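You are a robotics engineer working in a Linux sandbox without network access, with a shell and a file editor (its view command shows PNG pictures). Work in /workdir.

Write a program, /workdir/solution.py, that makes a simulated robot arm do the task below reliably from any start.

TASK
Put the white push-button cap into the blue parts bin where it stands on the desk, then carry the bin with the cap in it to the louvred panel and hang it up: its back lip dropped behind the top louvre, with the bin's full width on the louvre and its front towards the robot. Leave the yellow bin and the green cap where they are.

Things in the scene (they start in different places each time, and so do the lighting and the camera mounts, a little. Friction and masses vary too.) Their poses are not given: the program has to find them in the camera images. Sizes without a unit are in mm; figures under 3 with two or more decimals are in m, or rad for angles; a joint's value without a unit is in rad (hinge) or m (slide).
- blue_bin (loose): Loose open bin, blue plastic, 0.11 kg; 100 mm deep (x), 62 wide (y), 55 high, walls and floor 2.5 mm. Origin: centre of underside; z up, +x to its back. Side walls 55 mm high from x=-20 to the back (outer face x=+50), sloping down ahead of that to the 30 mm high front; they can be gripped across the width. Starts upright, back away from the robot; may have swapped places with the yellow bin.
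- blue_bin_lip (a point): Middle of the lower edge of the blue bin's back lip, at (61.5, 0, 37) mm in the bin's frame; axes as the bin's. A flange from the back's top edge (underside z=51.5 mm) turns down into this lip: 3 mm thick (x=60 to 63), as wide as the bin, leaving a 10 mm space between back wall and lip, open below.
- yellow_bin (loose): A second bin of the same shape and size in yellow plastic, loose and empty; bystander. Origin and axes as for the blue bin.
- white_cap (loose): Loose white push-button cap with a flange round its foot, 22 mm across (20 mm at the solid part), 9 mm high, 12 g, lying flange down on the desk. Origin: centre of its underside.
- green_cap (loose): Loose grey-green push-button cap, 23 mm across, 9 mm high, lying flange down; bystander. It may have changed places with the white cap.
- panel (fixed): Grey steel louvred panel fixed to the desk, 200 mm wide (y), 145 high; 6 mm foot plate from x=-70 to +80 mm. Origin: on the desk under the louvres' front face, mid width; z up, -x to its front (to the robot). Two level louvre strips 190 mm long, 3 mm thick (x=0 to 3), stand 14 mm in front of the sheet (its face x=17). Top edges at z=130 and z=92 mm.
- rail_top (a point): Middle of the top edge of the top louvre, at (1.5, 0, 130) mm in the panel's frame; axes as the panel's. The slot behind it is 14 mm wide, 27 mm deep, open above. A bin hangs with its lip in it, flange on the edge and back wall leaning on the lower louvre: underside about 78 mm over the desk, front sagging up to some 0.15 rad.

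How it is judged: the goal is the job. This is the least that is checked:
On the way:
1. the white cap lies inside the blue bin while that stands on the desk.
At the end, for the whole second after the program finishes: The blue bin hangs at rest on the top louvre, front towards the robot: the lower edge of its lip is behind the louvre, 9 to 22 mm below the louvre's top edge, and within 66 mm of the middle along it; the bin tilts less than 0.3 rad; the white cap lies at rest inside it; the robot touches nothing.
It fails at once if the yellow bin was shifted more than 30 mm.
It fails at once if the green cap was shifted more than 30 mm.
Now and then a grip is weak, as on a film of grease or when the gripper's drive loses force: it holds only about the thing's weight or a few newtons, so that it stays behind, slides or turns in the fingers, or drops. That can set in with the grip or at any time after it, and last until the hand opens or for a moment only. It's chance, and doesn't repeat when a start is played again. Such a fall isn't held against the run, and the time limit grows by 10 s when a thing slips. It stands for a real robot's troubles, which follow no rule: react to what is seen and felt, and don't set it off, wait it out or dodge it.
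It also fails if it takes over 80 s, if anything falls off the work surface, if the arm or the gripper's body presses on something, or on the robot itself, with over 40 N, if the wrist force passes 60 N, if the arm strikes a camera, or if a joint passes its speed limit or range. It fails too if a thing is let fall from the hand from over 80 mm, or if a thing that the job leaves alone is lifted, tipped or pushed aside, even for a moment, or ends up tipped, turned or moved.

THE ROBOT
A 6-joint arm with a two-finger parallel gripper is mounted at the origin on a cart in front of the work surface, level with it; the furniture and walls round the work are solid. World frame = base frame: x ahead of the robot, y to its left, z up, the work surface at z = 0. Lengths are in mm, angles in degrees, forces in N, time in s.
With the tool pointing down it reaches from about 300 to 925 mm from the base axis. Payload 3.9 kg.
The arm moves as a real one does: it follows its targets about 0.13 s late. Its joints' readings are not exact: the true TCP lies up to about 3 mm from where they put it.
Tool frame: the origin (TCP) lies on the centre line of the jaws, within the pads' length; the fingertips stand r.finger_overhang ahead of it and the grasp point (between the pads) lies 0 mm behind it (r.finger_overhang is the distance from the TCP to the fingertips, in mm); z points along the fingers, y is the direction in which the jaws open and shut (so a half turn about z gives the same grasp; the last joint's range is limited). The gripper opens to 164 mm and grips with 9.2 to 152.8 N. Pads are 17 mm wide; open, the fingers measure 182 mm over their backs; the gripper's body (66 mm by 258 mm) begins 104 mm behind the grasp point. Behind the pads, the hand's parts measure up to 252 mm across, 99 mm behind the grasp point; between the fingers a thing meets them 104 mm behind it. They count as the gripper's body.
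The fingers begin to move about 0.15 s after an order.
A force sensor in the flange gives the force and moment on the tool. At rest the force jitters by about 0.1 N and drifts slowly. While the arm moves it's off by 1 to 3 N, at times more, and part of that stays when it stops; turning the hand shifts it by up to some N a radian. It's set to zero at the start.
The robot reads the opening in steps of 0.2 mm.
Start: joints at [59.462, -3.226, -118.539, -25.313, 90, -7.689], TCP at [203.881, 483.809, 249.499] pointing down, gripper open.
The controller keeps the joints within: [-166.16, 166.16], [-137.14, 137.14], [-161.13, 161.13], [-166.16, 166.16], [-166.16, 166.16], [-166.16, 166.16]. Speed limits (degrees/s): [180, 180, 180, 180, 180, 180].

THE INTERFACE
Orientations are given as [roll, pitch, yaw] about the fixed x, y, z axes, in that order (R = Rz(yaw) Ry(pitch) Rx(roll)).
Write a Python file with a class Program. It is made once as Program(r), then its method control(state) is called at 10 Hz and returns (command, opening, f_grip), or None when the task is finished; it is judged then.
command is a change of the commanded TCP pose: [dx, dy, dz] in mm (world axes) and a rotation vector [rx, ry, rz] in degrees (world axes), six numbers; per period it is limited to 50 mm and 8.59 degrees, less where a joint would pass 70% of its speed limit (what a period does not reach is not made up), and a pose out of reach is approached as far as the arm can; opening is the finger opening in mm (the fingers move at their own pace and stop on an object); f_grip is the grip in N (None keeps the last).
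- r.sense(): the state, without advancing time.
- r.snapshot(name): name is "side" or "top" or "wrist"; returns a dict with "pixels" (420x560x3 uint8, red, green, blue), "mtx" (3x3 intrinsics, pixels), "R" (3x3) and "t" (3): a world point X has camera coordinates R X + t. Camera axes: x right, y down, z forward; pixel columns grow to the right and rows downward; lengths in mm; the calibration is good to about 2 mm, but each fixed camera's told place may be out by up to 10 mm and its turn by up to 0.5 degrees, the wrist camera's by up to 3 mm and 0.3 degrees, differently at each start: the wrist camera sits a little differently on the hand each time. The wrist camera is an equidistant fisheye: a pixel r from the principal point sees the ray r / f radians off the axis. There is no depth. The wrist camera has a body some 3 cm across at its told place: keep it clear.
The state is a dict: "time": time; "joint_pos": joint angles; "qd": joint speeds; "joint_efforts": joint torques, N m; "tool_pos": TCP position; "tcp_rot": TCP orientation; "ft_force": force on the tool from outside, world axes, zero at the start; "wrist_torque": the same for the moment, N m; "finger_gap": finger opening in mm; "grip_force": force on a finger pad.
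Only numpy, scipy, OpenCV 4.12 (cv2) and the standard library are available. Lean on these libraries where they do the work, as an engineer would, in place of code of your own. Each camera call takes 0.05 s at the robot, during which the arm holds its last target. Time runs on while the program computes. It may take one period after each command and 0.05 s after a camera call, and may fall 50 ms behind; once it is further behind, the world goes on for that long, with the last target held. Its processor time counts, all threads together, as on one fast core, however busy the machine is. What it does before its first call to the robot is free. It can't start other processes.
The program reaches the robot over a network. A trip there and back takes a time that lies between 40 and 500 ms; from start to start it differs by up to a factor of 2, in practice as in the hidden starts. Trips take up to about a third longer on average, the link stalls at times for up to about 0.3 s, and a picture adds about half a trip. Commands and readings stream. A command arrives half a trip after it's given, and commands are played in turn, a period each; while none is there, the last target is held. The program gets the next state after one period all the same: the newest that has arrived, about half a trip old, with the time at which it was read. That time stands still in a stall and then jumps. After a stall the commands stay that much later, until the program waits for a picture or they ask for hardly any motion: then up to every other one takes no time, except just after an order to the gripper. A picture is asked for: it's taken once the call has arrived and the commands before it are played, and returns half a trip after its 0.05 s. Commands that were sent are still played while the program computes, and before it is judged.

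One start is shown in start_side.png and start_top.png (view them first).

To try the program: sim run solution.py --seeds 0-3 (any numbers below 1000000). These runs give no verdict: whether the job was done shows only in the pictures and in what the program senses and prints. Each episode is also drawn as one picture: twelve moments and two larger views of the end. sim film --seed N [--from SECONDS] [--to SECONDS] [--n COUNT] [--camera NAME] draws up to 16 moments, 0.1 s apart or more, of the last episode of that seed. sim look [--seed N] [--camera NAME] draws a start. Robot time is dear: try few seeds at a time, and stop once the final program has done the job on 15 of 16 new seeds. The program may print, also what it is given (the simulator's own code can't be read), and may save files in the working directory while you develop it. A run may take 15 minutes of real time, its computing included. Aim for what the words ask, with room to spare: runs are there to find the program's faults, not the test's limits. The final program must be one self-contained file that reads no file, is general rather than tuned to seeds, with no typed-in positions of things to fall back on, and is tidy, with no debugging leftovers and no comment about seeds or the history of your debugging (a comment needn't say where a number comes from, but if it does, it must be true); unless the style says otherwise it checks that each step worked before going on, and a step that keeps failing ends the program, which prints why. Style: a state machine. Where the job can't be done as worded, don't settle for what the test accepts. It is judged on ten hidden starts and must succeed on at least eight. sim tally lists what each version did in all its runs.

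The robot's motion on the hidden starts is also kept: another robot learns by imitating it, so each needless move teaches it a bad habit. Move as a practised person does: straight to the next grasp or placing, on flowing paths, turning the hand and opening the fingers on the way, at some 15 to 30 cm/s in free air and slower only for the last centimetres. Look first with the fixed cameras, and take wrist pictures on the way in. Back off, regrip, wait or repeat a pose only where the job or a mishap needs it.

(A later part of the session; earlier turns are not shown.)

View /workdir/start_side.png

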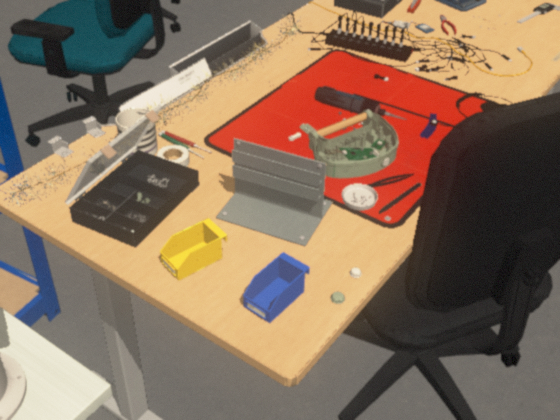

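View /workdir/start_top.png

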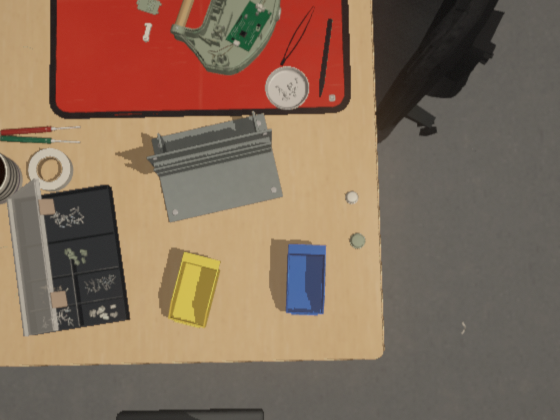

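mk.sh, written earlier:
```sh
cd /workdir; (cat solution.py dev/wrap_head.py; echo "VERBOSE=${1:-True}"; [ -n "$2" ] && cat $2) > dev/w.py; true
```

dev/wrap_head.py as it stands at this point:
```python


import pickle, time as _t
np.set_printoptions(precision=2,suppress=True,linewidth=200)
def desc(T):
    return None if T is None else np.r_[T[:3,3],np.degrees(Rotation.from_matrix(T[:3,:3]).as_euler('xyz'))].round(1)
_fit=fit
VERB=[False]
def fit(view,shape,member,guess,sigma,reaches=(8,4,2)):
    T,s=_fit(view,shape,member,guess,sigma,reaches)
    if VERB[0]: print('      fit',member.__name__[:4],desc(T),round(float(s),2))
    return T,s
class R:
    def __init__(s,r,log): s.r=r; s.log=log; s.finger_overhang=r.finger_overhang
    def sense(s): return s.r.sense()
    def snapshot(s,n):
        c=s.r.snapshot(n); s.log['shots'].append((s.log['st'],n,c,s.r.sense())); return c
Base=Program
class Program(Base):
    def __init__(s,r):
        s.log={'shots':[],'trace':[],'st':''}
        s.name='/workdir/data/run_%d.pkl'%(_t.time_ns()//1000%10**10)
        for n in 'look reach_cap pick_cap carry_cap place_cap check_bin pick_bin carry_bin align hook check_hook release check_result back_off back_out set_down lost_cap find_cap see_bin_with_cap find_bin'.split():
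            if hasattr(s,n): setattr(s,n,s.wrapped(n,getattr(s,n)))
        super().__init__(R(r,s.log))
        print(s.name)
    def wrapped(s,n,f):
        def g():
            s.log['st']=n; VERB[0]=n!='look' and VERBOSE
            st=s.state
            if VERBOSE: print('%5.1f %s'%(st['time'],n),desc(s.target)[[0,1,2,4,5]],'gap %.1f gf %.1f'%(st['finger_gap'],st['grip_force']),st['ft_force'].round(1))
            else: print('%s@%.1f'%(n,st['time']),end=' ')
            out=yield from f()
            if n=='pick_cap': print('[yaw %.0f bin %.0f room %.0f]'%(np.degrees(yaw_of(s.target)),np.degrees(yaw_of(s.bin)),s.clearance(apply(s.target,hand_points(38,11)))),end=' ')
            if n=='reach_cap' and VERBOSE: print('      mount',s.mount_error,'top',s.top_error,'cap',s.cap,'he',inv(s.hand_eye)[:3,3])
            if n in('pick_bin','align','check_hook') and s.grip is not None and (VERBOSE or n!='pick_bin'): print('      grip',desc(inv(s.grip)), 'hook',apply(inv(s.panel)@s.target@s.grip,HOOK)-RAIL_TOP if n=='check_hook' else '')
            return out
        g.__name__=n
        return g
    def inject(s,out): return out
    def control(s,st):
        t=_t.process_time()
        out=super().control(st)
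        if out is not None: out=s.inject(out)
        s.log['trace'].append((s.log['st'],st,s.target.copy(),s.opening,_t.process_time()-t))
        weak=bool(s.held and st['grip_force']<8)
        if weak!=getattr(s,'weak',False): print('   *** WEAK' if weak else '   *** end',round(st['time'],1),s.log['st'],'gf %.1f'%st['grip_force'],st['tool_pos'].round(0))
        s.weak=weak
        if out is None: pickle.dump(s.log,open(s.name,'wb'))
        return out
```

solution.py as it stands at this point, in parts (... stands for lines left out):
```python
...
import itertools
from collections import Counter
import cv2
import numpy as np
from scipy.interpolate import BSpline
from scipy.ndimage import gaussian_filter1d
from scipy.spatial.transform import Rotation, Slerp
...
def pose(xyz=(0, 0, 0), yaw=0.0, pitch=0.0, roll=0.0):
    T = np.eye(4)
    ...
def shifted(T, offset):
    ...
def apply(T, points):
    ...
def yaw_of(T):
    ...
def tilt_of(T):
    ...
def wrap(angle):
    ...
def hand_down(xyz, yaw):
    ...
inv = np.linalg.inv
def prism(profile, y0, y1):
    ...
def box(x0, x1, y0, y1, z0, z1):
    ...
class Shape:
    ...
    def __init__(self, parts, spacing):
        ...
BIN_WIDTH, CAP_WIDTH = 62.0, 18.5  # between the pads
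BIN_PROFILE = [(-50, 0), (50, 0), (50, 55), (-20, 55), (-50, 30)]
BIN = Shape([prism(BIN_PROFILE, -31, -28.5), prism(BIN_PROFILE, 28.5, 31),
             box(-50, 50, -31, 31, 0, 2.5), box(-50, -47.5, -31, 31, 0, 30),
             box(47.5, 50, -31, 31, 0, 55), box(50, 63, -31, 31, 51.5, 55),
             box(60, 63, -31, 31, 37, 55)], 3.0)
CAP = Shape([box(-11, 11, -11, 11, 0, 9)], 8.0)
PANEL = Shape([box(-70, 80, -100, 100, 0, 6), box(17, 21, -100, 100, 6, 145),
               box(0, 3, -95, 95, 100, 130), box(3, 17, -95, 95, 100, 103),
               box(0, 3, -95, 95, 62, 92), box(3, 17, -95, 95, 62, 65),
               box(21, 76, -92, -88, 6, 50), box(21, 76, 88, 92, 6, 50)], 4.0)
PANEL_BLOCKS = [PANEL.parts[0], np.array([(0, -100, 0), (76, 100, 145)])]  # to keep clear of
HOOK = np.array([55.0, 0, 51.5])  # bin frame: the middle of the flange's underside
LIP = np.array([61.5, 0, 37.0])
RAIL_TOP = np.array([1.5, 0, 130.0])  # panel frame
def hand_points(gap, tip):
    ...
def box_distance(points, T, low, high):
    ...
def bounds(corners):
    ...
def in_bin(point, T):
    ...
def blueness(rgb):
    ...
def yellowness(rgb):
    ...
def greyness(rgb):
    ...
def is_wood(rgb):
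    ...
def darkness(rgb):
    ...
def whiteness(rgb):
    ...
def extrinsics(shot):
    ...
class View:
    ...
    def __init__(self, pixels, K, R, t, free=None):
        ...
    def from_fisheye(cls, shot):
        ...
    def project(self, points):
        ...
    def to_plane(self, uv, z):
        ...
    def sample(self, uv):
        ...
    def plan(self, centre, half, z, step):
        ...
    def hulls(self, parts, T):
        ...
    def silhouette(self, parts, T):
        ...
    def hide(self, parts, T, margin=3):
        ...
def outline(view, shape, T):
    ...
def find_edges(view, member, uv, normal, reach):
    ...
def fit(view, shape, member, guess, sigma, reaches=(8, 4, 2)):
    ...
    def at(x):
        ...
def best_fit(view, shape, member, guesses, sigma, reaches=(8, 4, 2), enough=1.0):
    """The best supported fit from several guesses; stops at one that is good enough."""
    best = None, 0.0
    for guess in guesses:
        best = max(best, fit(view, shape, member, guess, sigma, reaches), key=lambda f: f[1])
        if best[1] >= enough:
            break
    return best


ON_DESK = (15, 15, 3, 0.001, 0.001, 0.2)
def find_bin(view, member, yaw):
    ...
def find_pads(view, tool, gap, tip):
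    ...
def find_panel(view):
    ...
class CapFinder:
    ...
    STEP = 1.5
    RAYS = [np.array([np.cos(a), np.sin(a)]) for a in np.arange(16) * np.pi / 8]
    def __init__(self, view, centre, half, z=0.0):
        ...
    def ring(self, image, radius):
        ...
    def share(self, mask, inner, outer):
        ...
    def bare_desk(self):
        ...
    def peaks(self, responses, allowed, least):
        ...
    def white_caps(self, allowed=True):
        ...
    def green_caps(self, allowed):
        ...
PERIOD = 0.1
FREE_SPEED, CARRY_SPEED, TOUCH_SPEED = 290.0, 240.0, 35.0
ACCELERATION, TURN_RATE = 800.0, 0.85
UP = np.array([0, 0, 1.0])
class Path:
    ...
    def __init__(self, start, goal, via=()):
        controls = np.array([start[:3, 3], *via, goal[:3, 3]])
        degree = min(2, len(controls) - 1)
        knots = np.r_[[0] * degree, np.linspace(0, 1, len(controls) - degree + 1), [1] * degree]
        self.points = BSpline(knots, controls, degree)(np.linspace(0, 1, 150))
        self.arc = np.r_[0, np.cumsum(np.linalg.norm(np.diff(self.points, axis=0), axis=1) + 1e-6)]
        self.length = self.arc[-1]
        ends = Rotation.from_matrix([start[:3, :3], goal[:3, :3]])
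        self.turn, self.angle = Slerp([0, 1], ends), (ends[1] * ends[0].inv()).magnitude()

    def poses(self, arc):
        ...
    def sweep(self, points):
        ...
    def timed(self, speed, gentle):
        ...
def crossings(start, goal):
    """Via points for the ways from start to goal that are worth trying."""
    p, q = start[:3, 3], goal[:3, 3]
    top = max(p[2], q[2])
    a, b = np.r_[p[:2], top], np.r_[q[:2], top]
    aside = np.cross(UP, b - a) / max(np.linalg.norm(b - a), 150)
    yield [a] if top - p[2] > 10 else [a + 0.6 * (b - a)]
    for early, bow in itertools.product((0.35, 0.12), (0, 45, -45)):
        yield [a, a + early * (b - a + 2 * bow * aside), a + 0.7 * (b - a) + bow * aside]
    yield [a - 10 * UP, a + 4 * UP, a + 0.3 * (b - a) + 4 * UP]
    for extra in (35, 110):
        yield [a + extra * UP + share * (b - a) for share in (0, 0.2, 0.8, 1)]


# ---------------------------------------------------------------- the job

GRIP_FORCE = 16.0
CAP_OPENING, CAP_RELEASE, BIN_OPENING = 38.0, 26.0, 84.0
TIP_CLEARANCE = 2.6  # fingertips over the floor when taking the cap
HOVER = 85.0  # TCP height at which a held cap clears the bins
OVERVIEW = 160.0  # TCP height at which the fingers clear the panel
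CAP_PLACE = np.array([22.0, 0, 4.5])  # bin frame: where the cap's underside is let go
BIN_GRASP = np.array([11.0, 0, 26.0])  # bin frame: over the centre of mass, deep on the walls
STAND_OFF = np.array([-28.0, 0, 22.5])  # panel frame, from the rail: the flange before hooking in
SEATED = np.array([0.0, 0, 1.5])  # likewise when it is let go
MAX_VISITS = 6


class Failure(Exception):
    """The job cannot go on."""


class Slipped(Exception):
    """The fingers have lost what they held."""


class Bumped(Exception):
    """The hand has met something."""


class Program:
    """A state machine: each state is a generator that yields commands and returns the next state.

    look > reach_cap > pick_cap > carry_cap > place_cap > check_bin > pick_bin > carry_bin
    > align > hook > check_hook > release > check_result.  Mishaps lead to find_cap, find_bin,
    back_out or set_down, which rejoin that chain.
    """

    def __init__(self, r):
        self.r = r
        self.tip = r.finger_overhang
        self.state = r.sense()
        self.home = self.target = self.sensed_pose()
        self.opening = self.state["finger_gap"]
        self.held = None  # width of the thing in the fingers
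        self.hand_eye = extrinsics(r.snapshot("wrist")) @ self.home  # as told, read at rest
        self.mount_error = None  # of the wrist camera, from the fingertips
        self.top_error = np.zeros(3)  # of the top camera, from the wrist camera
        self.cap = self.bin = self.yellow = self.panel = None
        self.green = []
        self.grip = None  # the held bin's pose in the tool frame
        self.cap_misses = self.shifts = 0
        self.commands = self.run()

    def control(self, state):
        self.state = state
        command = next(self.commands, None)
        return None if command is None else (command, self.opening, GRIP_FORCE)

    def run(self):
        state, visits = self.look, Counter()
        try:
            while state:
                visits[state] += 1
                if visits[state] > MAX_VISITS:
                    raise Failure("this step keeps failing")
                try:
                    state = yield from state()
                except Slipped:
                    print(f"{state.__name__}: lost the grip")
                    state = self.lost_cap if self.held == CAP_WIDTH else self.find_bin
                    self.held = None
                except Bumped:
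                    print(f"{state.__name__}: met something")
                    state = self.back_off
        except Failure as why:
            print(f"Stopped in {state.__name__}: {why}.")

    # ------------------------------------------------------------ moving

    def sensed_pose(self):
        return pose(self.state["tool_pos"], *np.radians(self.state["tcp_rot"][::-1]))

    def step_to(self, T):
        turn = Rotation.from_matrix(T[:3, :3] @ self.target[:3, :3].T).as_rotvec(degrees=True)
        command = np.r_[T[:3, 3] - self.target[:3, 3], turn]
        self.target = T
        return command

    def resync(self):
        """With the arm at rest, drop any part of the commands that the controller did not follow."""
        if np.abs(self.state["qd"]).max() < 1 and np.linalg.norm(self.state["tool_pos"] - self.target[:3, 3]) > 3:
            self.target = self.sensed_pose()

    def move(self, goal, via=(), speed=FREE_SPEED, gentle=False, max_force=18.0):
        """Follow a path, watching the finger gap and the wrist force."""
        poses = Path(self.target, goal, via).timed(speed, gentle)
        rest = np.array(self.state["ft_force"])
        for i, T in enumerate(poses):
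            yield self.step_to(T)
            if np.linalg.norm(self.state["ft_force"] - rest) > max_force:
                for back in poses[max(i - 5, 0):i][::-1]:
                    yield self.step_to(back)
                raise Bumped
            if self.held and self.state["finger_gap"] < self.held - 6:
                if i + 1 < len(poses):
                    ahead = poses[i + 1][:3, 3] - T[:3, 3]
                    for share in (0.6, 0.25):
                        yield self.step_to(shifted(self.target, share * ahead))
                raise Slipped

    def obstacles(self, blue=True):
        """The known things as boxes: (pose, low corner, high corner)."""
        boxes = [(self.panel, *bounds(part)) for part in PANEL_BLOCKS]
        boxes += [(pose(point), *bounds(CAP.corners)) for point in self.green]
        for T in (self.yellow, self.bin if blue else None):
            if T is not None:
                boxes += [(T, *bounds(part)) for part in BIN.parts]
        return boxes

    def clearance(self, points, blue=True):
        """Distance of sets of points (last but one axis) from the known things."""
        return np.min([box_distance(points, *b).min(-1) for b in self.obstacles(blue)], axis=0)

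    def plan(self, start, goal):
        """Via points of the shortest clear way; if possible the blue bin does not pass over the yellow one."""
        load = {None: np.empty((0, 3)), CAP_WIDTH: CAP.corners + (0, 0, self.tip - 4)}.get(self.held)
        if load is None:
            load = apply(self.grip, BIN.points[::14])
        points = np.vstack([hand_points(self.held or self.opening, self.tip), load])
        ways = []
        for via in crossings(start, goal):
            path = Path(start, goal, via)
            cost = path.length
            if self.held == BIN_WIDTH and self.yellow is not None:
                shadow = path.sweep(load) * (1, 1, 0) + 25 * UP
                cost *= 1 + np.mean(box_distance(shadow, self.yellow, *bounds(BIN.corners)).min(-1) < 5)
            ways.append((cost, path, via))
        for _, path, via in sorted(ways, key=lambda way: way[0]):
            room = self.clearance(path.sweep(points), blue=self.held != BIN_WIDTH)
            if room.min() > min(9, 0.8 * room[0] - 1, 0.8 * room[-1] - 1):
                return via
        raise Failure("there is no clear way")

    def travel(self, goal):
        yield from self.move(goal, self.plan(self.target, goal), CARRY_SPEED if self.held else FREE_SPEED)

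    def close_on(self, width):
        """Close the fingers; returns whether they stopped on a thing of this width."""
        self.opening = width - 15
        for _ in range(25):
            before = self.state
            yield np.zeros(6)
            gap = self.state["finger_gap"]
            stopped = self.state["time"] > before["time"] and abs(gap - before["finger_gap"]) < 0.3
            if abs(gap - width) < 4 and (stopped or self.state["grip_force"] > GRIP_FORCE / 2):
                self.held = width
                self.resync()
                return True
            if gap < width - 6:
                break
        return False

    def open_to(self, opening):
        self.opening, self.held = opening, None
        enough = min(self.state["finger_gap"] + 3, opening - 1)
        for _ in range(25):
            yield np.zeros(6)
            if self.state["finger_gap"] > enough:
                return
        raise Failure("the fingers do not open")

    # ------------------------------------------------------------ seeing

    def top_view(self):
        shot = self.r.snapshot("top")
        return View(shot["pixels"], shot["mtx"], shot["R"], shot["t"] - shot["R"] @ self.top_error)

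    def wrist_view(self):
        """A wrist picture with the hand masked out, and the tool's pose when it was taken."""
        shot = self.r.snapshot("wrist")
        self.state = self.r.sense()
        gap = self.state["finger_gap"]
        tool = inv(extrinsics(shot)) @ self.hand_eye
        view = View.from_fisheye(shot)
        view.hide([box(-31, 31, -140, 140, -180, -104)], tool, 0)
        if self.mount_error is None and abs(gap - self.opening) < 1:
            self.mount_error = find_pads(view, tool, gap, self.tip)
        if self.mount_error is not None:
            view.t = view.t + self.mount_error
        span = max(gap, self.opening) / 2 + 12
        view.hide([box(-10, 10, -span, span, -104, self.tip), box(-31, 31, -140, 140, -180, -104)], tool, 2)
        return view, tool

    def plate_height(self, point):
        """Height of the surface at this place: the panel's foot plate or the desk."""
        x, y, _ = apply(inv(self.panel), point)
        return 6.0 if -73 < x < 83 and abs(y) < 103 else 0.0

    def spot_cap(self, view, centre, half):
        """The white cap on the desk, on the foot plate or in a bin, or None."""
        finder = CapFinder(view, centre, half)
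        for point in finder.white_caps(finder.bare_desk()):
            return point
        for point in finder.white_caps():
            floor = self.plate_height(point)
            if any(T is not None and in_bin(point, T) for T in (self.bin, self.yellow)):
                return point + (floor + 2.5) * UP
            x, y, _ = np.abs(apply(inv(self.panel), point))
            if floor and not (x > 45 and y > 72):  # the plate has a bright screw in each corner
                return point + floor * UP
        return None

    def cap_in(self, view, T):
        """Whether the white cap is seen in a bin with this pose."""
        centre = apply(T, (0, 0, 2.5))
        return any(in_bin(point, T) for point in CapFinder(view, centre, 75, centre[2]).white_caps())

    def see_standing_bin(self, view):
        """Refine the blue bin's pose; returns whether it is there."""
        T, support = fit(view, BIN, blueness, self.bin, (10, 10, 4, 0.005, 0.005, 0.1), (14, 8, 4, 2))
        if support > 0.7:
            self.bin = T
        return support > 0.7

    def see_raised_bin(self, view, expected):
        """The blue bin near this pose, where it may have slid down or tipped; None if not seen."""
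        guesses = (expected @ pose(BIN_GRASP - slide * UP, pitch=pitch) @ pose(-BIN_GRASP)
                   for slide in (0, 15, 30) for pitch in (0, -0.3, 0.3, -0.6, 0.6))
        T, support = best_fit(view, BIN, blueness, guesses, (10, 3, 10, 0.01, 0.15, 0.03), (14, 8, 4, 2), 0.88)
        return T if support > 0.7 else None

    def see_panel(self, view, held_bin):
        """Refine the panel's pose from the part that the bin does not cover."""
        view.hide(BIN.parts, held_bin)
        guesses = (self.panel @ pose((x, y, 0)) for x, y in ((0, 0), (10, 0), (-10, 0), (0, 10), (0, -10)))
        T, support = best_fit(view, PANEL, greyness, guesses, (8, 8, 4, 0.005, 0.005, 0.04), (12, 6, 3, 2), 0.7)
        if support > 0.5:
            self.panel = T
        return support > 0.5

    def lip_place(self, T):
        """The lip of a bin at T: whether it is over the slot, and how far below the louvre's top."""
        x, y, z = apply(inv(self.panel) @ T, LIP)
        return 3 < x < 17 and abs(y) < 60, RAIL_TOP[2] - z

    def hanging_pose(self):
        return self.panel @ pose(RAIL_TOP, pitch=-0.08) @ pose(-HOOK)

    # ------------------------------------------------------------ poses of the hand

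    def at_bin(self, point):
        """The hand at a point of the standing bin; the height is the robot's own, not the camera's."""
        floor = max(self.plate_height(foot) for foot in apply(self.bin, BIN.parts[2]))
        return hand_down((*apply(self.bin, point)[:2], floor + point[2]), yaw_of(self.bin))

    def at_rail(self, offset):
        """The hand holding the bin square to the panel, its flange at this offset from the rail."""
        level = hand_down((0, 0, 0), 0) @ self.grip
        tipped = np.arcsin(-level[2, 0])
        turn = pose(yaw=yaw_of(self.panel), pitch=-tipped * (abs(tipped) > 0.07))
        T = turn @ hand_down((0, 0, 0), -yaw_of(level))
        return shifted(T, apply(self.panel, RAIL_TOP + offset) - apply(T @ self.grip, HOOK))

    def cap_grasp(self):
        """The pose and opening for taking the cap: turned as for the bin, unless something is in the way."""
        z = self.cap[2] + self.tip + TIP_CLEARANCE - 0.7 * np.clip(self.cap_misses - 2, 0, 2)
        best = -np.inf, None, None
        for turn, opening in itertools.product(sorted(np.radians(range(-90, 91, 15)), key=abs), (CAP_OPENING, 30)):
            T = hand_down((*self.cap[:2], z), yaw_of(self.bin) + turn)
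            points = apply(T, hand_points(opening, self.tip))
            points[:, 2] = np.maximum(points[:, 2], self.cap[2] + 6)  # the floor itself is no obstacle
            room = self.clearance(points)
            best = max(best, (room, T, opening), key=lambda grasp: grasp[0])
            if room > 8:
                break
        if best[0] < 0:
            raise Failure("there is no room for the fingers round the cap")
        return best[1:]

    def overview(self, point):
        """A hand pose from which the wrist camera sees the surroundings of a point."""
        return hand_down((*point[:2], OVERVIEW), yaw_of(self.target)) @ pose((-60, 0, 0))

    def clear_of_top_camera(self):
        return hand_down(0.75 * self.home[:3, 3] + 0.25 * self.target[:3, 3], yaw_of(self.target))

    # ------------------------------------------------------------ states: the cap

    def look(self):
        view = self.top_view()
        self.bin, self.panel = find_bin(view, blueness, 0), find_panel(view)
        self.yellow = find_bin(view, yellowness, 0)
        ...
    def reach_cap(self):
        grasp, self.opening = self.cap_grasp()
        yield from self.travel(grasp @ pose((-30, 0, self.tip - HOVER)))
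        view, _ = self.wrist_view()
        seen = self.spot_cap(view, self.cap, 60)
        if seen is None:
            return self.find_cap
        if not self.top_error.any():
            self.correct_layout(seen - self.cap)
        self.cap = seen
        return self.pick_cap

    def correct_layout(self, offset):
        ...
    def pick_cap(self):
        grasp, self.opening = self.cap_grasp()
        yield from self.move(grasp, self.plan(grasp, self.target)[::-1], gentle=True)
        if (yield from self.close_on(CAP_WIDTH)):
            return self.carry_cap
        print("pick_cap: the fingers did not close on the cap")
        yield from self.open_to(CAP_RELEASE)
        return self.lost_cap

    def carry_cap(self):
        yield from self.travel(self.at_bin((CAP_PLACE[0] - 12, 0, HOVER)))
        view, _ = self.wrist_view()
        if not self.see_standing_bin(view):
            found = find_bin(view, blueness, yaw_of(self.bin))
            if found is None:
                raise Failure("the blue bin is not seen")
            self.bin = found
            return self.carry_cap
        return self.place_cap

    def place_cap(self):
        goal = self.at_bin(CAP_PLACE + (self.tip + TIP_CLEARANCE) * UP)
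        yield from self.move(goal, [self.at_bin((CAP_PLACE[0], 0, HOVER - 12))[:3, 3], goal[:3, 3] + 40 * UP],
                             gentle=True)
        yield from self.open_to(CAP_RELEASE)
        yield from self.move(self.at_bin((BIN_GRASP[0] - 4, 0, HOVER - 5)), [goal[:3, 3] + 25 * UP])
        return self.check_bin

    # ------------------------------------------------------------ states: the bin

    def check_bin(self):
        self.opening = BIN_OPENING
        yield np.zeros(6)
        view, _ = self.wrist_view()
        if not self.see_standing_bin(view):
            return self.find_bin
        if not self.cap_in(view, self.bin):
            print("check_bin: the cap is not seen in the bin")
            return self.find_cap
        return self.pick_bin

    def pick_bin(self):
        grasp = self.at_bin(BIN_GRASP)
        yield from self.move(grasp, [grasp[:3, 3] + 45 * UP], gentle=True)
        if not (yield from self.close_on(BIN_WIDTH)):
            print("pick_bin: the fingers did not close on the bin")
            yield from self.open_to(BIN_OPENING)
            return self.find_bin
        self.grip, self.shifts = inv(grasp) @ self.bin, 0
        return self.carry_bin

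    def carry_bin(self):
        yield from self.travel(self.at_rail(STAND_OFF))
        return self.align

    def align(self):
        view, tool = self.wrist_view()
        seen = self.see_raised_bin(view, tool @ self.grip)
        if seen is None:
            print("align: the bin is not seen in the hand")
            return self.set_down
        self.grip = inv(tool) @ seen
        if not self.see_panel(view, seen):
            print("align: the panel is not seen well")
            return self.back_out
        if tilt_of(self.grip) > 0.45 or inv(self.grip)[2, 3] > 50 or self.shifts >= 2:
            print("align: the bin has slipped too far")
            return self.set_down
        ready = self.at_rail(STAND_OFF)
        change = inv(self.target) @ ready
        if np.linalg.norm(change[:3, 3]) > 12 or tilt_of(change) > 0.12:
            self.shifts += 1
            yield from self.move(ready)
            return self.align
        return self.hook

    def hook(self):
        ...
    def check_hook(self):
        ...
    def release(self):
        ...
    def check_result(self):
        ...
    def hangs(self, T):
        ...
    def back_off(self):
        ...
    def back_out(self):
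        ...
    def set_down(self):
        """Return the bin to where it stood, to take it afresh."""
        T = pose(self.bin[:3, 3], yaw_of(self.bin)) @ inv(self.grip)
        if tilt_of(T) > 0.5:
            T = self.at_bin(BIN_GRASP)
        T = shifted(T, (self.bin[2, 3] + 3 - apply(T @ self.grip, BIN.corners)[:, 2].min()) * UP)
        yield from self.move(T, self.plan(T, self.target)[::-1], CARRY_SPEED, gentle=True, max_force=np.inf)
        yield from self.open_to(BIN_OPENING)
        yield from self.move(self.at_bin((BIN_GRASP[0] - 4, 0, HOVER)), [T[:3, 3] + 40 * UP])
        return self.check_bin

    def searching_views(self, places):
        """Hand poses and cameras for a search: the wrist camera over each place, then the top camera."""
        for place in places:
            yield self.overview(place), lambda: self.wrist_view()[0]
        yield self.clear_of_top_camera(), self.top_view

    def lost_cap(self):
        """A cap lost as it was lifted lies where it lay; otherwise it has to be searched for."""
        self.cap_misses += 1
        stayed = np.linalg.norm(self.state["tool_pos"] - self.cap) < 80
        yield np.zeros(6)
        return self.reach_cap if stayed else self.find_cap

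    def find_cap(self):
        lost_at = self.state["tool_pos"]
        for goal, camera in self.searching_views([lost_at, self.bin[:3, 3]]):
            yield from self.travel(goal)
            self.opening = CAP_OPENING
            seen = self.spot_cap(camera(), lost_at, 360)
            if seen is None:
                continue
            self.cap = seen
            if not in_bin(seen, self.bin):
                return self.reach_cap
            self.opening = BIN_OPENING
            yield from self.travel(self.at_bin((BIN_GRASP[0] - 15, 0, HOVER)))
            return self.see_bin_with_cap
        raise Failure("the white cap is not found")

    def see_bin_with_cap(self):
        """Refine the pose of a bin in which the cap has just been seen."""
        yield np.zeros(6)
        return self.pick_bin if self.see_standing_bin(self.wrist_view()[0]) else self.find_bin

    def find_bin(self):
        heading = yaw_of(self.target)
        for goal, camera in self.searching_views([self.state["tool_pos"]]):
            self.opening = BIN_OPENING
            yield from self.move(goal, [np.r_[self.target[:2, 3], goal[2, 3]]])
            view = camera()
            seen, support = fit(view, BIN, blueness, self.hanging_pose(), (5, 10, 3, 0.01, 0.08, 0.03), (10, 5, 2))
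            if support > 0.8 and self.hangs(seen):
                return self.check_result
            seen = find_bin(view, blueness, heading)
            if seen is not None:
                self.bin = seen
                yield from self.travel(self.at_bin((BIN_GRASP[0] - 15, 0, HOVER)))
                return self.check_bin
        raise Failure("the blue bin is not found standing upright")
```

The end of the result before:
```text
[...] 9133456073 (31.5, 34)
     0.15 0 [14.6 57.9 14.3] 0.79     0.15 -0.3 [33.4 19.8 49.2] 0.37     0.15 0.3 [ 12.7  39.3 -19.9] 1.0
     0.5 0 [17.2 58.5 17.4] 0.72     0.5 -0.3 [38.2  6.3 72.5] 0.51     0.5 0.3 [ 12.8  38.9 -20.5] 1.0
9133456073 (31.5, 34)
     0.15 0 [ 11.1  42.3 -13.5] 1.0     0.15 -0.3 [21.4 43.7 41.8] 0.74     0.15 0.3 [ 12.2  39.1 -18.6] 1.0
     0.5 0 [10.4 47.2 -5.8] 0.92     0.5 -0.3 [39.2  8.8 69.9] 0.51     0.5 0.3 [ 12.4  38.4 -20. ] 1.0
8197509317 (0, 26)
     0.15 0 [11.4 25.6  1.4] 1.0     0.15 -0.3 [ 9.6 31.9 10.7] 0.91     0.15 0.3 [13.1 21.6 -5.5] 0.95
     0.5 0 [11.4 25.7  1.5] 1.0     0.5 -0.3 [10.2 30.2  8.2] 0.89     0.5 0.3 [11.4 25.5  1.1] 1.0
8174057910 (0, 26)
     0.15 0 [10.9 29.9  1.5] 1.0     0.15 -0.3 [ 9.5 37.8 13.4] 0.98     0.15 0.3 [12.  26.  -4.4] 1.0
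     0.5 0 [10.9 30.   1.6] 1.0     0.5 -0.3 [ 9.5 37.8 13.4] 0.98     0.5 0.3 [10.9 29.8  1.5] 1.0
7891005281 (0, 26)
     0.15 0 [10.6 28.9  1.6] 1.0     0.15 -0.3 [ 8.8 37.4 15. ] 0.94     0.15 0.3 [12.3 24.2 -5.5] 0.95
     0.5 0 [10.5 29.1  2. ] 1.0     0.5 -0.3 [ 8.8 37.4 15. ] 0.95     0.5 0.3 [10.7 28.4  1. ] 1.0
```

```bash
cd /workdir; python3 - <<'E'
s=open('solution.py').read()
def rep(a,b,n=1):
    global s
    assert s.count(a)>=1,a
    s=s.replace(a,b)
rep('''    """The best supported fit from several guesses; stops at one that is good enough."""''','''    """The best supported fit from guesses in order of likelihood; stops at one that is good enough."""''')
rep('''        best = max(best, fit(view, shape, member, guess, sigma, reaches), key=lambda f: f[1])
''','''        result = fit(view, shape, member, guess, sigma, reaches)
        if result[1] > best[1] + 0.04:
            best = result
''')
rep("for slide in (0, 15, 30) for pitch in (0, -0.3, 0.3, -0.6, 0.6))","for pitch in (0, 0.3, -0.3, 0.6, -0.6) for slide in (0, 15, 30))")
rep("(10, 3, 10, 0.01, 0.15, 0.03), (14, 8, 4, 2), 0.88)","(12, 3, 12, 0.01, 0.25, 0.03), (14, 8, 4, 2), 0.93)")
rep("tilt_of(self.grip) > 0.45","tilt_of(self.grip) > 0.38")
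open('solution.py','w').write(s)
E
for m in 0 2 3; do (echo "MODE=$m"; cat dev/inj_turn.py) > dev/i.py; sh dev/mk.sh False dev/i.py; sim run dev/w.py --seeds $((8+m*7))-$((8+m*7)); done
cat > dev/inj_drop.py <<'E'

Logged=Program
class Program(Logged):
    left=None; k=0
    def inject(s,out):
        if s.log['st']==WHEN and s.left is None:
            s.k+=1
            if s.k==TICK: s.left=4; print('INJECT drop',s.target[:3,3])
        if s.left: s.left-=1; return out[0],s.held+5 if s.held else out[1],out[2]
        return out
E
(echo "WHEN='carry_bin';TICK=4"; cat dev/inj_drop.py) > dev/i.py; sh dev/mk.sh False dev/i.py; sim run dev/w.py --seeds 16-17
(echo "WHEN='carry_cap';TICK=8"; cat dev/inj_drop.py) > dev/i.py; sh dev/mk.sh False dev/i.py; sim run dev/w.py --seeds 18-20
```

```text
seed 8: ran (21.4 s, 0.39 s of it while the program computed)
  peaks (forces smoothed over 0.04 s; joint_speed as a share of its limit): {'wrist_N': 3.86, 'joint_speed': 0.66}
  printed:
    /workdir/data/run_9310723867.pkl
    look@0.3 reach_cap@0.3 pick_cap@5.1 [yaw 1 bin 1 room 12] carry_cap@6.7 place_cap@8.9 check_bin@11.0 pick_bin@11.6 INJECT turn 0.25 6
    carry_bin@14.2 align@15.3       grip [  9.6   0.2  35.1 180.  -10.5  -0.1] hook 
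    align@16.5       grip [ 10.6   0.1  32.9 180.  -13.6  -0. ] hook 
    hook@16.8 check_hook@17.8       grip [ 10.5   0.1  32.3 180.  -14.4  -0.1] hook [ 0.51 -0.05  2.53]
    release@18.1 check_result@19.6 Done: the bin hangs on the top louvre with the cap in it.
seed 8 drawn, picture: /workdir/pics/film_27_8.png
1 run
seed 22: ran (31.87 s, 1.36 s of it while the program computed)
  peaks (forces smoothed over 0.04 s; joint_speed as a share of its limit): {'wrist_N': 4.72, 'joint_speed': 0.7}
  printed:
    /workdir/data/run_9365049652.pkl
    look@0.2 reach_cap@0.2 pick_cap@6.1 [yaw 17 bin 17 room 49] carry_cap@7.7 place_cap@10.0 check_bin@12.1 pick_bin@12.6 INJECT turn 0.55 8
    carry_bin@17.3 align@18.5       grip [ 16.7  -0.1  41.2 179.9 -13.5   0.6] hook 
    align@19.8 align: the bin has slipped too far
          grip [ 18.9  -0.3  35.5 179.7 -23.6   0.8] hook 
    set_down@20.2 check_bin@23.7 pick_bin@24.1 carry_bin@25.5 align@26.9       grip [  12.8   -0.1   25.4 -180.     0.3   -0.2] hook 
    hook@27.2 check_hook@28.2       grip [  12.7   -0.1   24.8 -180.     0.2   -0.1] hook [0.81 0.04 2.47]
    release@28.5 check_result@29.8 Done: the bin hangs on the top louvre with the cap in it.
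seed 22 drawn, picture: /workdir/pics/film_28_22.png
1 run
seed 29: ran (28.65 s, 0.41 s of it while the program computed)
  peaks (forces smoothed over 0.04 s; joint_speed as a share of its limit): {'wrist_N': 5.94, 'joint_speed': 0.26}
  printed:
    /workdir/data/run_9409496024.pkl
    look@0.3 reach_cap@0.3 pick_cap@5.2 [yaw 2 bin 2 room 29] carry_cap@6.9 place_cap@8.8 check_bin@10.9 pick_bin@11.6 INJECT turn 0.0 20
    carry_bin@13.6 align@15.3 align: the bin has slipped too far
          grip [  13.4   -0.4   53.7 -180.    13.6    0. ] hook 
    set_down@15.8 check_bin@19.3 pick_bin@19.9 carry_bin@21.4 align@23.4       grip [  11.1   -0.4   27.1 -180.     1.4   -0.3] hook 
    hook@23.9 check_hook@24.9       grip [  11.1   -0.3   27.  -180.     1.5   -0.3] hook [0.55 0.79 2.13]
    release@25.4 check_result@26.7 Done: the bin hangs on the top louvre with the cap in it.
seed 29 drawn, picture: /workdir/pics/film_29_29.png
1 run
seed 16: ran (28.46 s, 0.68 s of it while the program computed)
  peaks (forces smoothed over 0.04 s; joint_speed as a share of its limit): {'wrist_N': 3.74, 'joint_speed': 0.32}
  printed:
    /workdir/data/run_9468360387.pkl
    look@0.4 reach_cap@0.4 pick_cap@5.0 [yaw 18 bin 18 room 34] carry_cap@6.7 place_cap@8.3 check_bin@10.4 pick_bin@10.9 carry_bin@12.3 INJECT drop [ 447.11 -247.34   71.58]
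       *** WEAK 13.0 carry_bin gf 0.0 [ 447. -246.   67.]
    carry_bin: lost the grip
    find_bin@13.7    *** end 13.7 find_bin gf 0.0 [ 528. -208.  127.]
    check_bin@20.3 pick_bin@20.8 carry_bin@22.1 align@24.0       grip [  11.8   -0.2   26.  -180.     0.2   -0.1] hook 
    hook@24.2 check_hook@25.2       grip [  11.6   -0.2   25.9 -180.     0.2   -0.1] hook [ 0.8  -0.1   1.45]
    release@25.5 check_result@26.7 Done: the bin hangs on the top louvre with the cap in it.
seed 17: stopped at 21.71 s: the force at the wrist passed 60 N (21.71 s, 2.11 s of it while the program computed)
  peaks (forces smoothed over 0.04 s; joint_speed as a share of its limit): {'wrist_N': 60.48, 'joint_speed': 0.32}
  printed:
    /workdir/data/run_9468415690.pkl
    look@0.2 reach_cap@0.2 pick_cap@6.6 [yaw 9 bin 9 room 7] carry_cap@8.3 place_cap@10.7 check_bin@12.8 pick_bin@13.2 carry_bin@14.7 INJECT drop [459.75 -84.7   66.33]
       *** WEAK 15.4 carry_bin gf 0.0 [461. -85.  66.]
    carry_bin: lost the grip
    find_bin@16.1    *** end 16.1 find_bin gf 0.0 [ 586. -121.  124.]
seed 16 drawn, picture: /workdir/pics/film_31_16.png
seed 17 drawn, picture: /workdir/pics/film_31_17.png
2 run
seed 18: ran (25.19 s, 0.58 s of it while the program computed)
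  peaks (forces smoothed over 0.04 s; joint_speed as a share of its limit): {'wrist_N': 3.83, 'joint_speed': 0.25}
  printed:
    /workdir/data/run_9543941618.pkl
    look@0.2 reach_cap@0.2 pick_cap@5.2 [yaw 9 bin 9 room 11] carry_cap@6.8 INJECT drop [ 522.86 -304.52   85.  ]
       *** WEAK 7.9 carry_cap gf 4.8 [ 525. -313.   85.]
    carry_cap: lost the grip
    lost_cap@8.6    *** end 8.6 lost_cap gf 0.0 [ 491. -157.   85.]
    find_cap@8.7 reach_cap@10.1 pick_cap@11.7 [yaw 9 bin 9 room 26] carry_cap@13.3 place_cap@15.1 check_bin@17.2 pick_bin@17.7 carry_bin@19.1 align@20.3       grip [ 11.2  -0.1  27.  180.    1.6  -0. ] hook 
    hook@20.7 check_hook@21.7       grip [ 11.2  -0.1  26.7 180.    1.5   0. ] hook [1.05 0.53 2.35]
    release@22.1 check_result@23.3 Done: the bin hangs on the top louvre with the cap in it.
seed 19: ran (25.75 s, 0.68 s of it while the program computed)
  peaks (forces smoothed over 0.04 s; joint_speed as a share of its limit): {'wrist_N': 3.72, 'joint_speed': 0.26}
  printed:
    /workdir/data/run_9543892838.pkl
    look@0.4 reach_cap@0.4 pick_cap@5.4 [yaw 7 bin 7 room 50] carry_cap@7.0 INJECT drop [ 548.25 -253.15   72.62]
       *** WEAK 8.1 carry_cap gf 0.0 [ 553. -260.   71.]
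    carry_cap: lost the grip
    lost_cap@8.8    *** end 8.8 lost_cap gf 0.0 [ 481. -121.   85.]
    find_cap@8.9 reach_cap@10.2 pick_cap@11.9 [yaw 7 bin 7 room 21] carry_cap@13.5 place_cap@15.6 check_bin@17.8 pick_bin@18.2 carry_bin@19.6 align@20.9       grip [ 11.    0.2  28.7 180.    2.    0.2] hook 
    hook@21.3 check_hook@22.3       grip [ 11.    0.1  28.4 180.    2.    0.2] hook [1.27 0.52 2.19]
    release@22.7 check_result@23.9 Done: the bin hangs on the top louvre with the cap in it.
seed 20: ran (26.62 s, 1.23 s of it while the program computed)
  peaks (forces smoothed over 0.04 s; joint_speed as a share of its limit): {'wrist_N': 3.84, 'joint_speed': 0.27}
  printed:
    /workdir/data/run_9543942623.pkl
    look@0.2 reach_cap@0.2 pick_cap@6.0 [yaw 23 bin 23 room 34] carry_cap@7.6 INJECT drop [ 494.19 -317.01   85.  ]
       *** WEAK 8.7 carry_cap gf 0.0 [ 495. -318.   85.]
    carry_cap: lost the grip
    lost_cap@9.4    *** end 9.4 lost_cap gf 0.0 [ 468. -169.   85.]
    find_cap@9.5 reach_cap@10.8 pick_cap@12.6 [yaw 23 bin 23 room 34] carry_cap@14.1 place_cap@16.3 check_bin@18.4 pick_bin@18.9 carry_bin@20.3 align@21.6       grip [ 10.6   0.2  27.9 180.    1.5  -0.2] hook 
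    hook@21.9 check_hook@22.9       grip [ 10.4   0.2  27.3 180.    1.6  -0.2] hook [0.57 0.34 2.26]
    release@23.3 check_result@24.7 Done: the bin hangs on the top louvre with the cap in it.
seed 18 drawn, picture: /workdir/pics/film_34_18.png
seed 19 drawn, picture: /workdir/pics/film_34_19.png
seed 20 drawn, picture: /workdir/pics/film_34_20.png
3 run
```

```bash
cd /workdir; sim film --seed 17 --from 14.8 --to 21.7 --n 12 --camera side; sim film --seed 17 --from 16 --to 21.7 --n 8 --camera wrist; python3 - <<'E'
import pickle,glob
for f in ('9543942623','9365049652','9543941618'):
    L=pickle.load(open(f'data/run_{f}.pkl','rb'))
    print([(n,round(st['time'],1),round(ct,2)) for n,st,T,op,ct in L['trace'] if ct>.08],[round(t[1]['time'],2) for t in L['trace'][:3]])
E
```

View /workdir/pics/film_31_17.png

```text
picture: /workdir/pics/part_2_17.png
picture: /workdir/pics/part_3_17.png
[('reach_cap', 0.2, 2.49), ('reach_cap', 10.5, 0.22)] [0.25, 1.81, 1.9]
[('reach_cap', 0.2, 1.91), ('pick_cap', 5.6, 0.65)] [0.24, 1.88, 1.97]
[('reach_cap', 0.2, 2.03), ('reach_cap', 9.7, 0.34)] [0.25, 1.17, 1.27]
```

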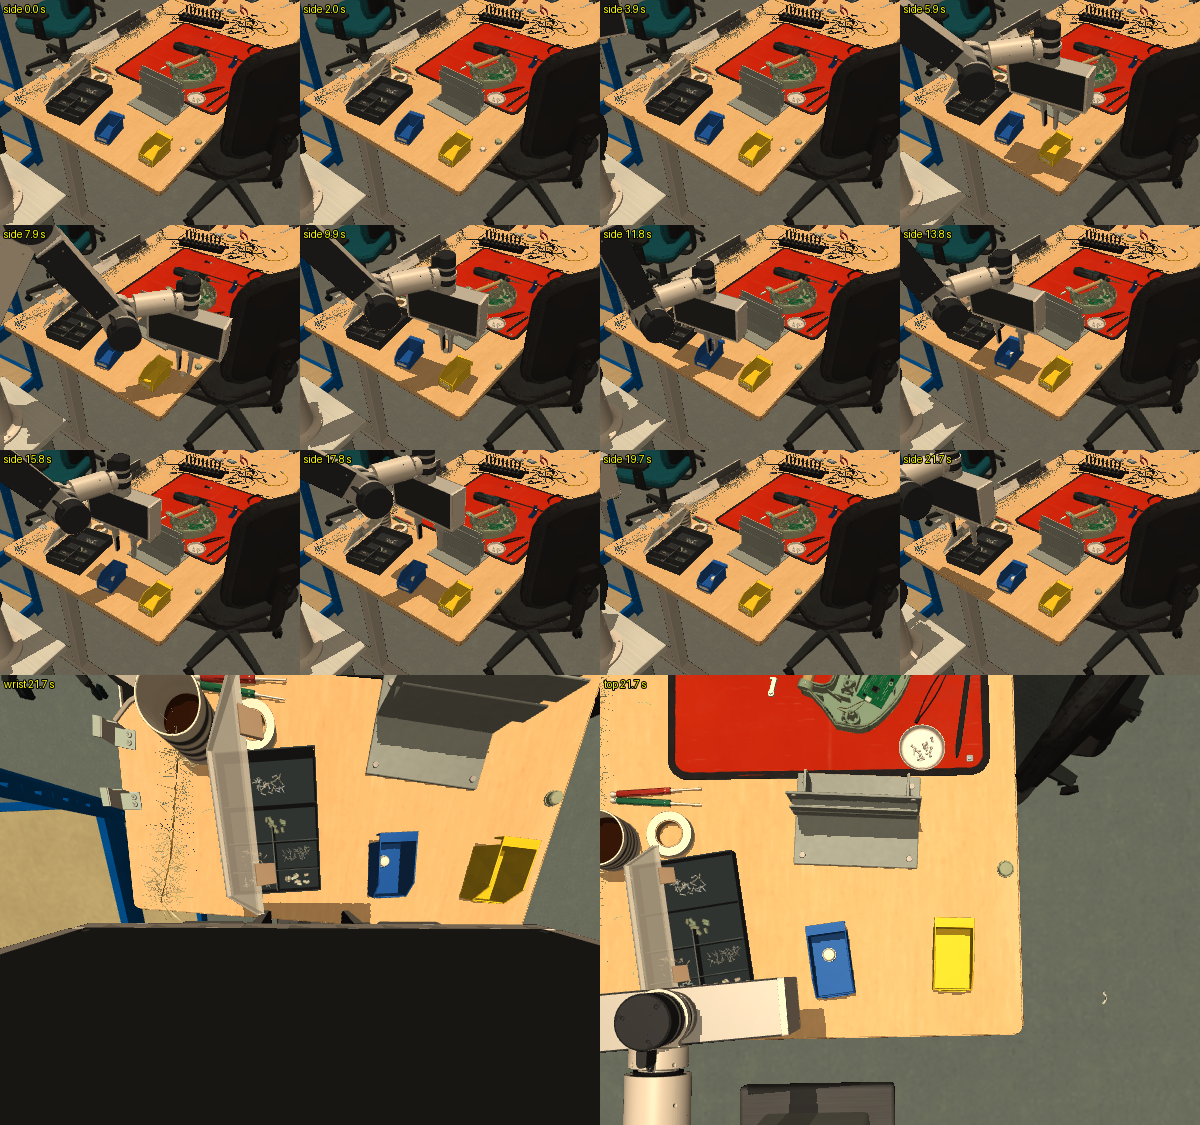

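```bash
cd /workdir; python3 - <<'E'
s=open('solution.py').read()
def rep(a,b,n=1):
    global s
    assert s.count(a)>=1,a
    s=s.replace(a,b)
def between(a,b,new):
    global s
    i=s.index(a); j=s.index(b,i) if b else len(s); s=s[:i]+new+s[j:]
rep("self.turn, self.angle = Slerp([0, 1], ends), (ends[1] * ends[0].inv()).magnitude()",
"""self.turn = Slerp([0, 1], ends)
        # Tilting about the TCP swings the whole arm, so it counts for more than a turn about z.
        self.angle = np.linalg.norm((ends[1] * ends[0].inv()).as_rotvec() * (2.2, 2.2, 1))""")
rep("MAX_VISITS = 6","MAX_VISITS = 8")
rep("        self.top_error = np.zeros(3)  # of the top camera, from the wrist camera","        self.top_error = None  # of the top camera, from the wrist camera\n        self.last_held = None  # where the TCP was when the fingers last held their load")
rep('''        return View(shot["pixels"], shot["mtx"], shot["R"], shot["t"] - shot["R"] @ self.top_error)''','''        correction = 0 if self.top_error is None else shot["R"] @ self.top_error
        return View(shot["pixels"], shot["mtx"], shot["R"], shot["t"] - correction)''')
rep("if not self.top_error.any():","if self.top_error is None:")
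rep('''            if self.held and self.state["finger_gap"] < self.held - 6:
''','''            if self.load_lost():
''')
rep('''    def move(self''','''    def load_lost(self):
        if self.held and self.state["finger_gap"] > self.held - 3:
            self.last_held = np.array(self.state["tool_pos"])
        return bool(self.held) and self.state["finger_gap"] < self.held - 6

    def move(self''')
rep('''                self.held = width
                self.resync()''','''                self.held, self.last_held = width, self.target[:3, 3]
                self.resync()''')
rep('''        gap = self.state["finger_gap"]
        tool = inv''','''        if self.load_lost():
            raise Slipped
        gap = self.state["finger_gap"]
        tool = inv''')
rep("state = self.lost_cap if self.held == CAP_WIDTH else self.find_bin","state = self.lost_cap if self.held == CAP_WIDTH else self.lost_bin")
rep('''        for point in finder.white_caps(finder.bare_desk()):
            return point
''','''        for point in finder.white_caps(finder.bare_desk()):
            margin = min(25, np.linalg.norm((point - centre)[:2]))
            if all(np.linalg.norm(point - green) > margin for green in self.green):
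                return point
''')
between("    def see_standing_bin","    def see_raised_bin",'''    def see_standing_bin(self, view):
        """Update the pose of the standing blue bin; returns whether it is seen."""
        def refine(guess):
            return fit(view, BIN, blueness, guess, (10, 10, 4, 0.005, 0.005, 0.1), (14, 8, 4, 2))

        T, support = refine(self.bin)
        if support < 0.85:
            found = find_bin(view, blueness, yaw_of(self.bin))
            if found is not None:
                T, support = max((T, support), refine(found), key=lambda result: result[1])
        if support > 0.6:
            self.bin = T
        return support > 0.6

''')
rep('''        if support > 0.5:
            self.panel = T
        return support > 0.5''','''        if support > 0.45:
            self.panel = T
        return support > 0.45''')
between("    def overview(self","    # ------------------------------------------------------------ states: the cap",'''    def in_line_with_bin(self):
        """Whether the fingers can go down from here without touching the bin's side walls."""
        offset = inv(self.at_bin((0, 0, HOVER))) @ self.target
        return abs(offset[1, 3]) < 8 and abs(yaw_of(offset)) < 0.12

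    def overview(self, point):
        """A hand pose from which the wrist camera sees the surroundings of a point."""
        return hand_down((*point[:2], OVERVIEW), yaw_of(self.target)) @ pose((-70, 0, 0))

''')
between("        if (yield from self.close_on(CAP_WIDTH)):","    def place_cap",'''        if (yield from self.close_on(CAP_WIDTH)):
            return self.carry_cap
        print("pick_cap: the fingers did not close on the cap")
        self.last_held = self.cap
        return self.lost_cap

    def carry_cap(self):
        yield from self.travel(self.at_bin((CAP_PLACE[0] - 12, 0, HOVER)))
        if not self.see_standing_bin(self.wrist_view()[0]):
            print("carry_cap: the blue bin is not seen")
            return self.carry_cap
        return self.place_cap if self.in_line_with_bin() else self.carry_cap

''')
between("        if not self.see_standing_bin(view):\n            return self.find_bin","    def carry_bin",'''        if not self.see_standing_bin(view):
            print("check_bin: the blue bin is not seen")
            return self.find_bin
        if not self.in_line_with_bin():
            return self.reach_bin
        if not (self.cap_in(view, self.bin) or self.cap_found_in_bin):
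            print("check_bin: the cap is not seen in the bin")
            return self.find_cap
        return self.pick_bin

    def pick_bin(self):
        grasp = self.at_bin(BIN_GRASP)
        yield from self.move(grasp, [grasp[:3, 3] + 50 * UP], gentle=True)
        self.cap_found_in_bin = False
        if not (yield from self.close_on(BIN_WIDTH)):
            print("pick_bin: the fingers did not close on the bin")
            yield from self.open_to(BIN_OPENING)
            return self.reach_bin
        self.grip, self.shifts = inv(grasp) @ self.bin, 0
        return self.carry_bin

''')
rep("        self.cap_misses = self.shifts = 0\n","        self.cap_found_in_bin = False\n        self.cap_misses = 0\n        self.shifts = 0  # corrections at the louvre since the bin was gripped\n")
rep('''        yield from self.move(self.at_bin((BIN_GRASP[0] - 4, 0, HOVER)), [T[:3, 3] + 40 * UP])
        return self.check_bin''','''        yield from self.move(self.at_bin(BIN_VIEW), [T[:3, 3] + 40 * UP])
        return self.check_bin''')
rep("STAND_OFF = np","BIN_VIEW = np.array([-50.0, 0, HOVER])  # bin frame: from here the camera sees its whole floor\nSTAND_OFF = np")
between("    def searching_views",None,'''    def lost_cap(self):
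        """A cap lost as it was lifted lies where it lay; otherwise it has to be searched for."""
        self.cap_misses += 1
        yield np.zeros(6)
        return self.reach_cap if np.linalg.norm(self.last_held - self.cap) < 40 else self.find_cap

    def lost_bin(self):
        """Likewise for the bin."""
        yield np.zeros(6)
        return self.reach_bin if np.linalg.norm((self.last_held - self.bin[:3, 3])[:2]) < 45 else self.find_bin

    def reach_bin(self):
        self.opening = BIN_OPENING
        yield from self.travel(self.at_bin(BIN_VIEW))
        return self.check_bin

    def search(self, places, spot):
        """Look over each place with the wrist camera, then with the top camera, until spot(view) gives a point."""
        for place in places:
            yield from self.travel(self.overview(place))
            point = spot(self.wrist_view()[0])
            if point is not None:
                return point
        # The way out of the top camera's view crosses unmapped clutter, so it is taken at start height.
        level = self.home[2, 3] + 20
        aside = hand_down((*(0.75 * self.home + 0.25 * self.target)[:2, 3], level), yaw_of(self.target))
        yield from self.move(aside, [np.r_[self.target[:2, 3], level]])
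        point = spot(self.top_view())
        if point is not None:
            goal = self.overview(point)
            yield from self.move(goal, [np.r_[goal[:2, 3], level]])
        return point

    def find_cap(self):
        near = self.cap if self.last_held is None else self.last_held
        seen = yield from self.search([near, self.bin[:3, 3]], lambda view: self.spot_cap(view, near, 360))
        if seen is None:
            raise Failure("the white cap is not found")
        self.cap, self.cap_found_in_bin = seen, in_bin(seen, self.bin)
        return self.reach_bin if self.cap_found_in_bin else self.reach_cap

    def find_bin(self):
        heading = yaw_of(self.target)

        def spot(view):
            T, support = fit(view, BIN, blueness, self.hanging_pose(), (5, 10, 3, 0.01, 0.08, 0.03), (10, 5, 2))
            if support < 0.8 or not self.hangs(T):
                T = find_bin(view, blueness, heading)
            if T is None:
                return None
            self.bin = T
            return T[:3, 3]

        self.opening = BIN_OPENING
        if (yield from self.search([self.last_held], spot)) is None:
            raise Failure("the blue bin is not found standing upright")
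        return self.check_result if self.hangs(self.bin) else self.reach_bin
''')
rep("Mishaps lead to find_cap, find_bin,\n    back_out or set_down, which rejoin that chain.","The states for mishaps rejoin\n    that chain.")
open('solution.py','w').write(s)
s=open('dev/wrap_head.py').read()
s=s.replace("see_bin_with_cap","lost_bin reach_bin")
s=s.replace("    if VERB[0]:","    if shape is PANEL and len(reaches)==4 and reaches[0]==12: print('P%.2f'%s,end=' ')\n    if VERB[0]:")
s=s.replace("'[yaw %.0f","'' if s.mount_error is not None else 'NOMOUNT','[yaw %.0f")
open('dev/wrap_head.py','w').write(s)
E
python3 - <<'E'
import pickle,glob,cv2,numpy as np
D=pickle.load(open(sorted(glob.glob('/workdir/data/surv_*'))[1],'rb'))
t,s=D[0][2],D[1][2]
cv2.imwrite('/workdir/dev/m.png',np.hstack([cv2.resize(t['pixels'][160:340,0:140,::-1],None,fx=5,fy=5),cv2.resize(s['pixels'][80:260,40:180,::-1],None,fx=5,fy=5)]))
E
```

View /workdir/dev/m.png

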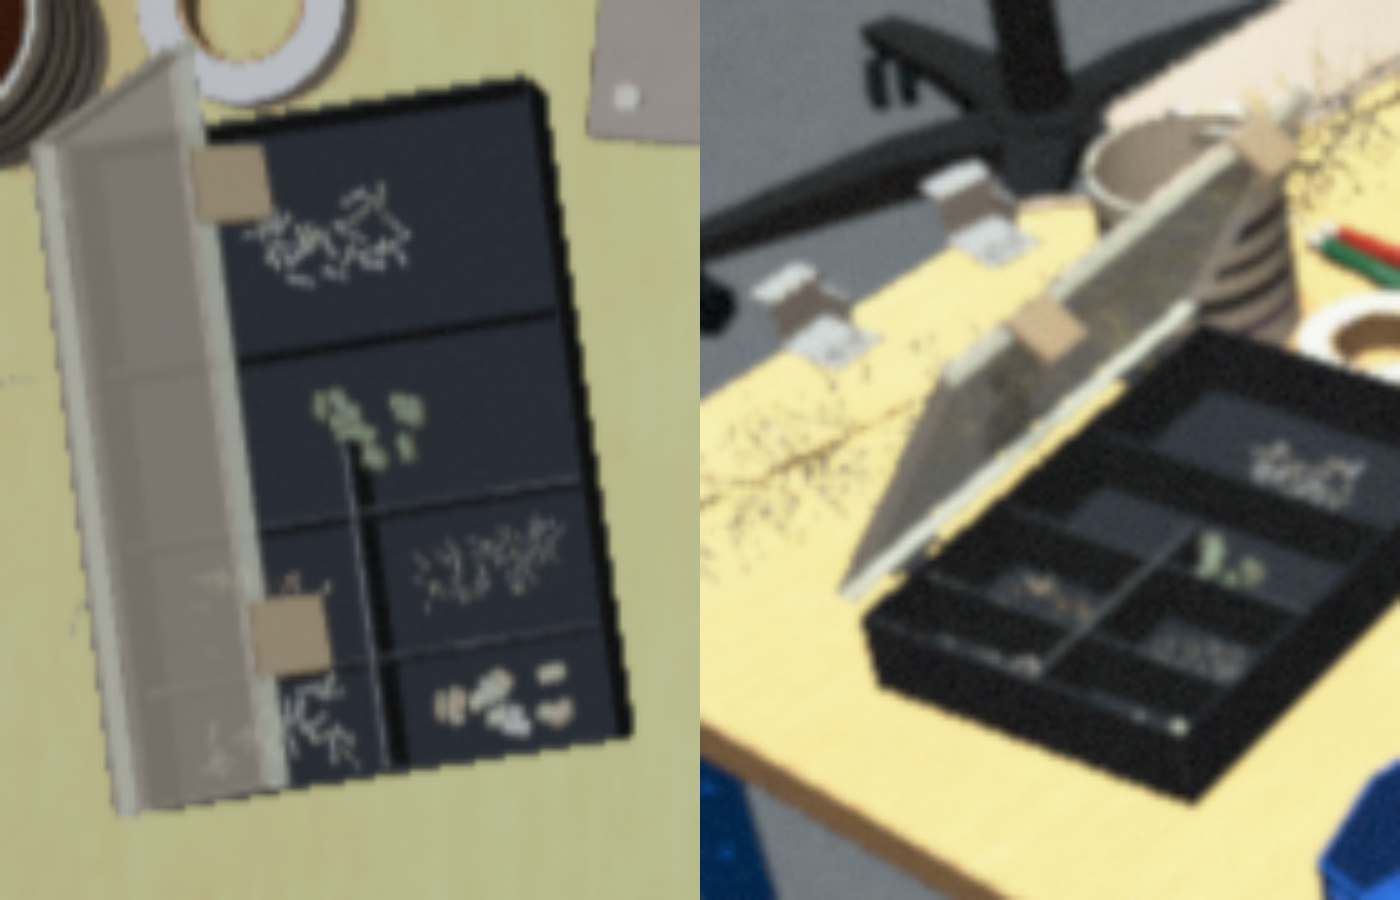

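```bash
cd /workdir; python3 - <<'E'
import pickle,glob,cv2,numpy as np
D=pickle.load(open(sorted(glob.glob('/workdir/data/surv_*'))[1],'rb'))
t,s=D[0][2],D[1][2]
P=lambda c:c['mtx']@np.c_[c['R'],c['t']]
for a,b in (((280,785),(950,372)),((185,45),(1300,92)),((292,635),(1048,328)),((230,185),(1262,148))):
    X=cv2.triangulatePoints(P(t),P(s),np.array([[a[0]/5-.4],[a[1]/5+159.6]]),np.array([[(b[0]-700)/5+39.6],[b[1]/5+79.6]]));print((X[:3]/X[3]).T.round())
E
```

```text
[[391. 113. 189.]]
[[614. 146. 185.]]
[[436. 111. 184.]]
[[572. 131. 186.]]
```

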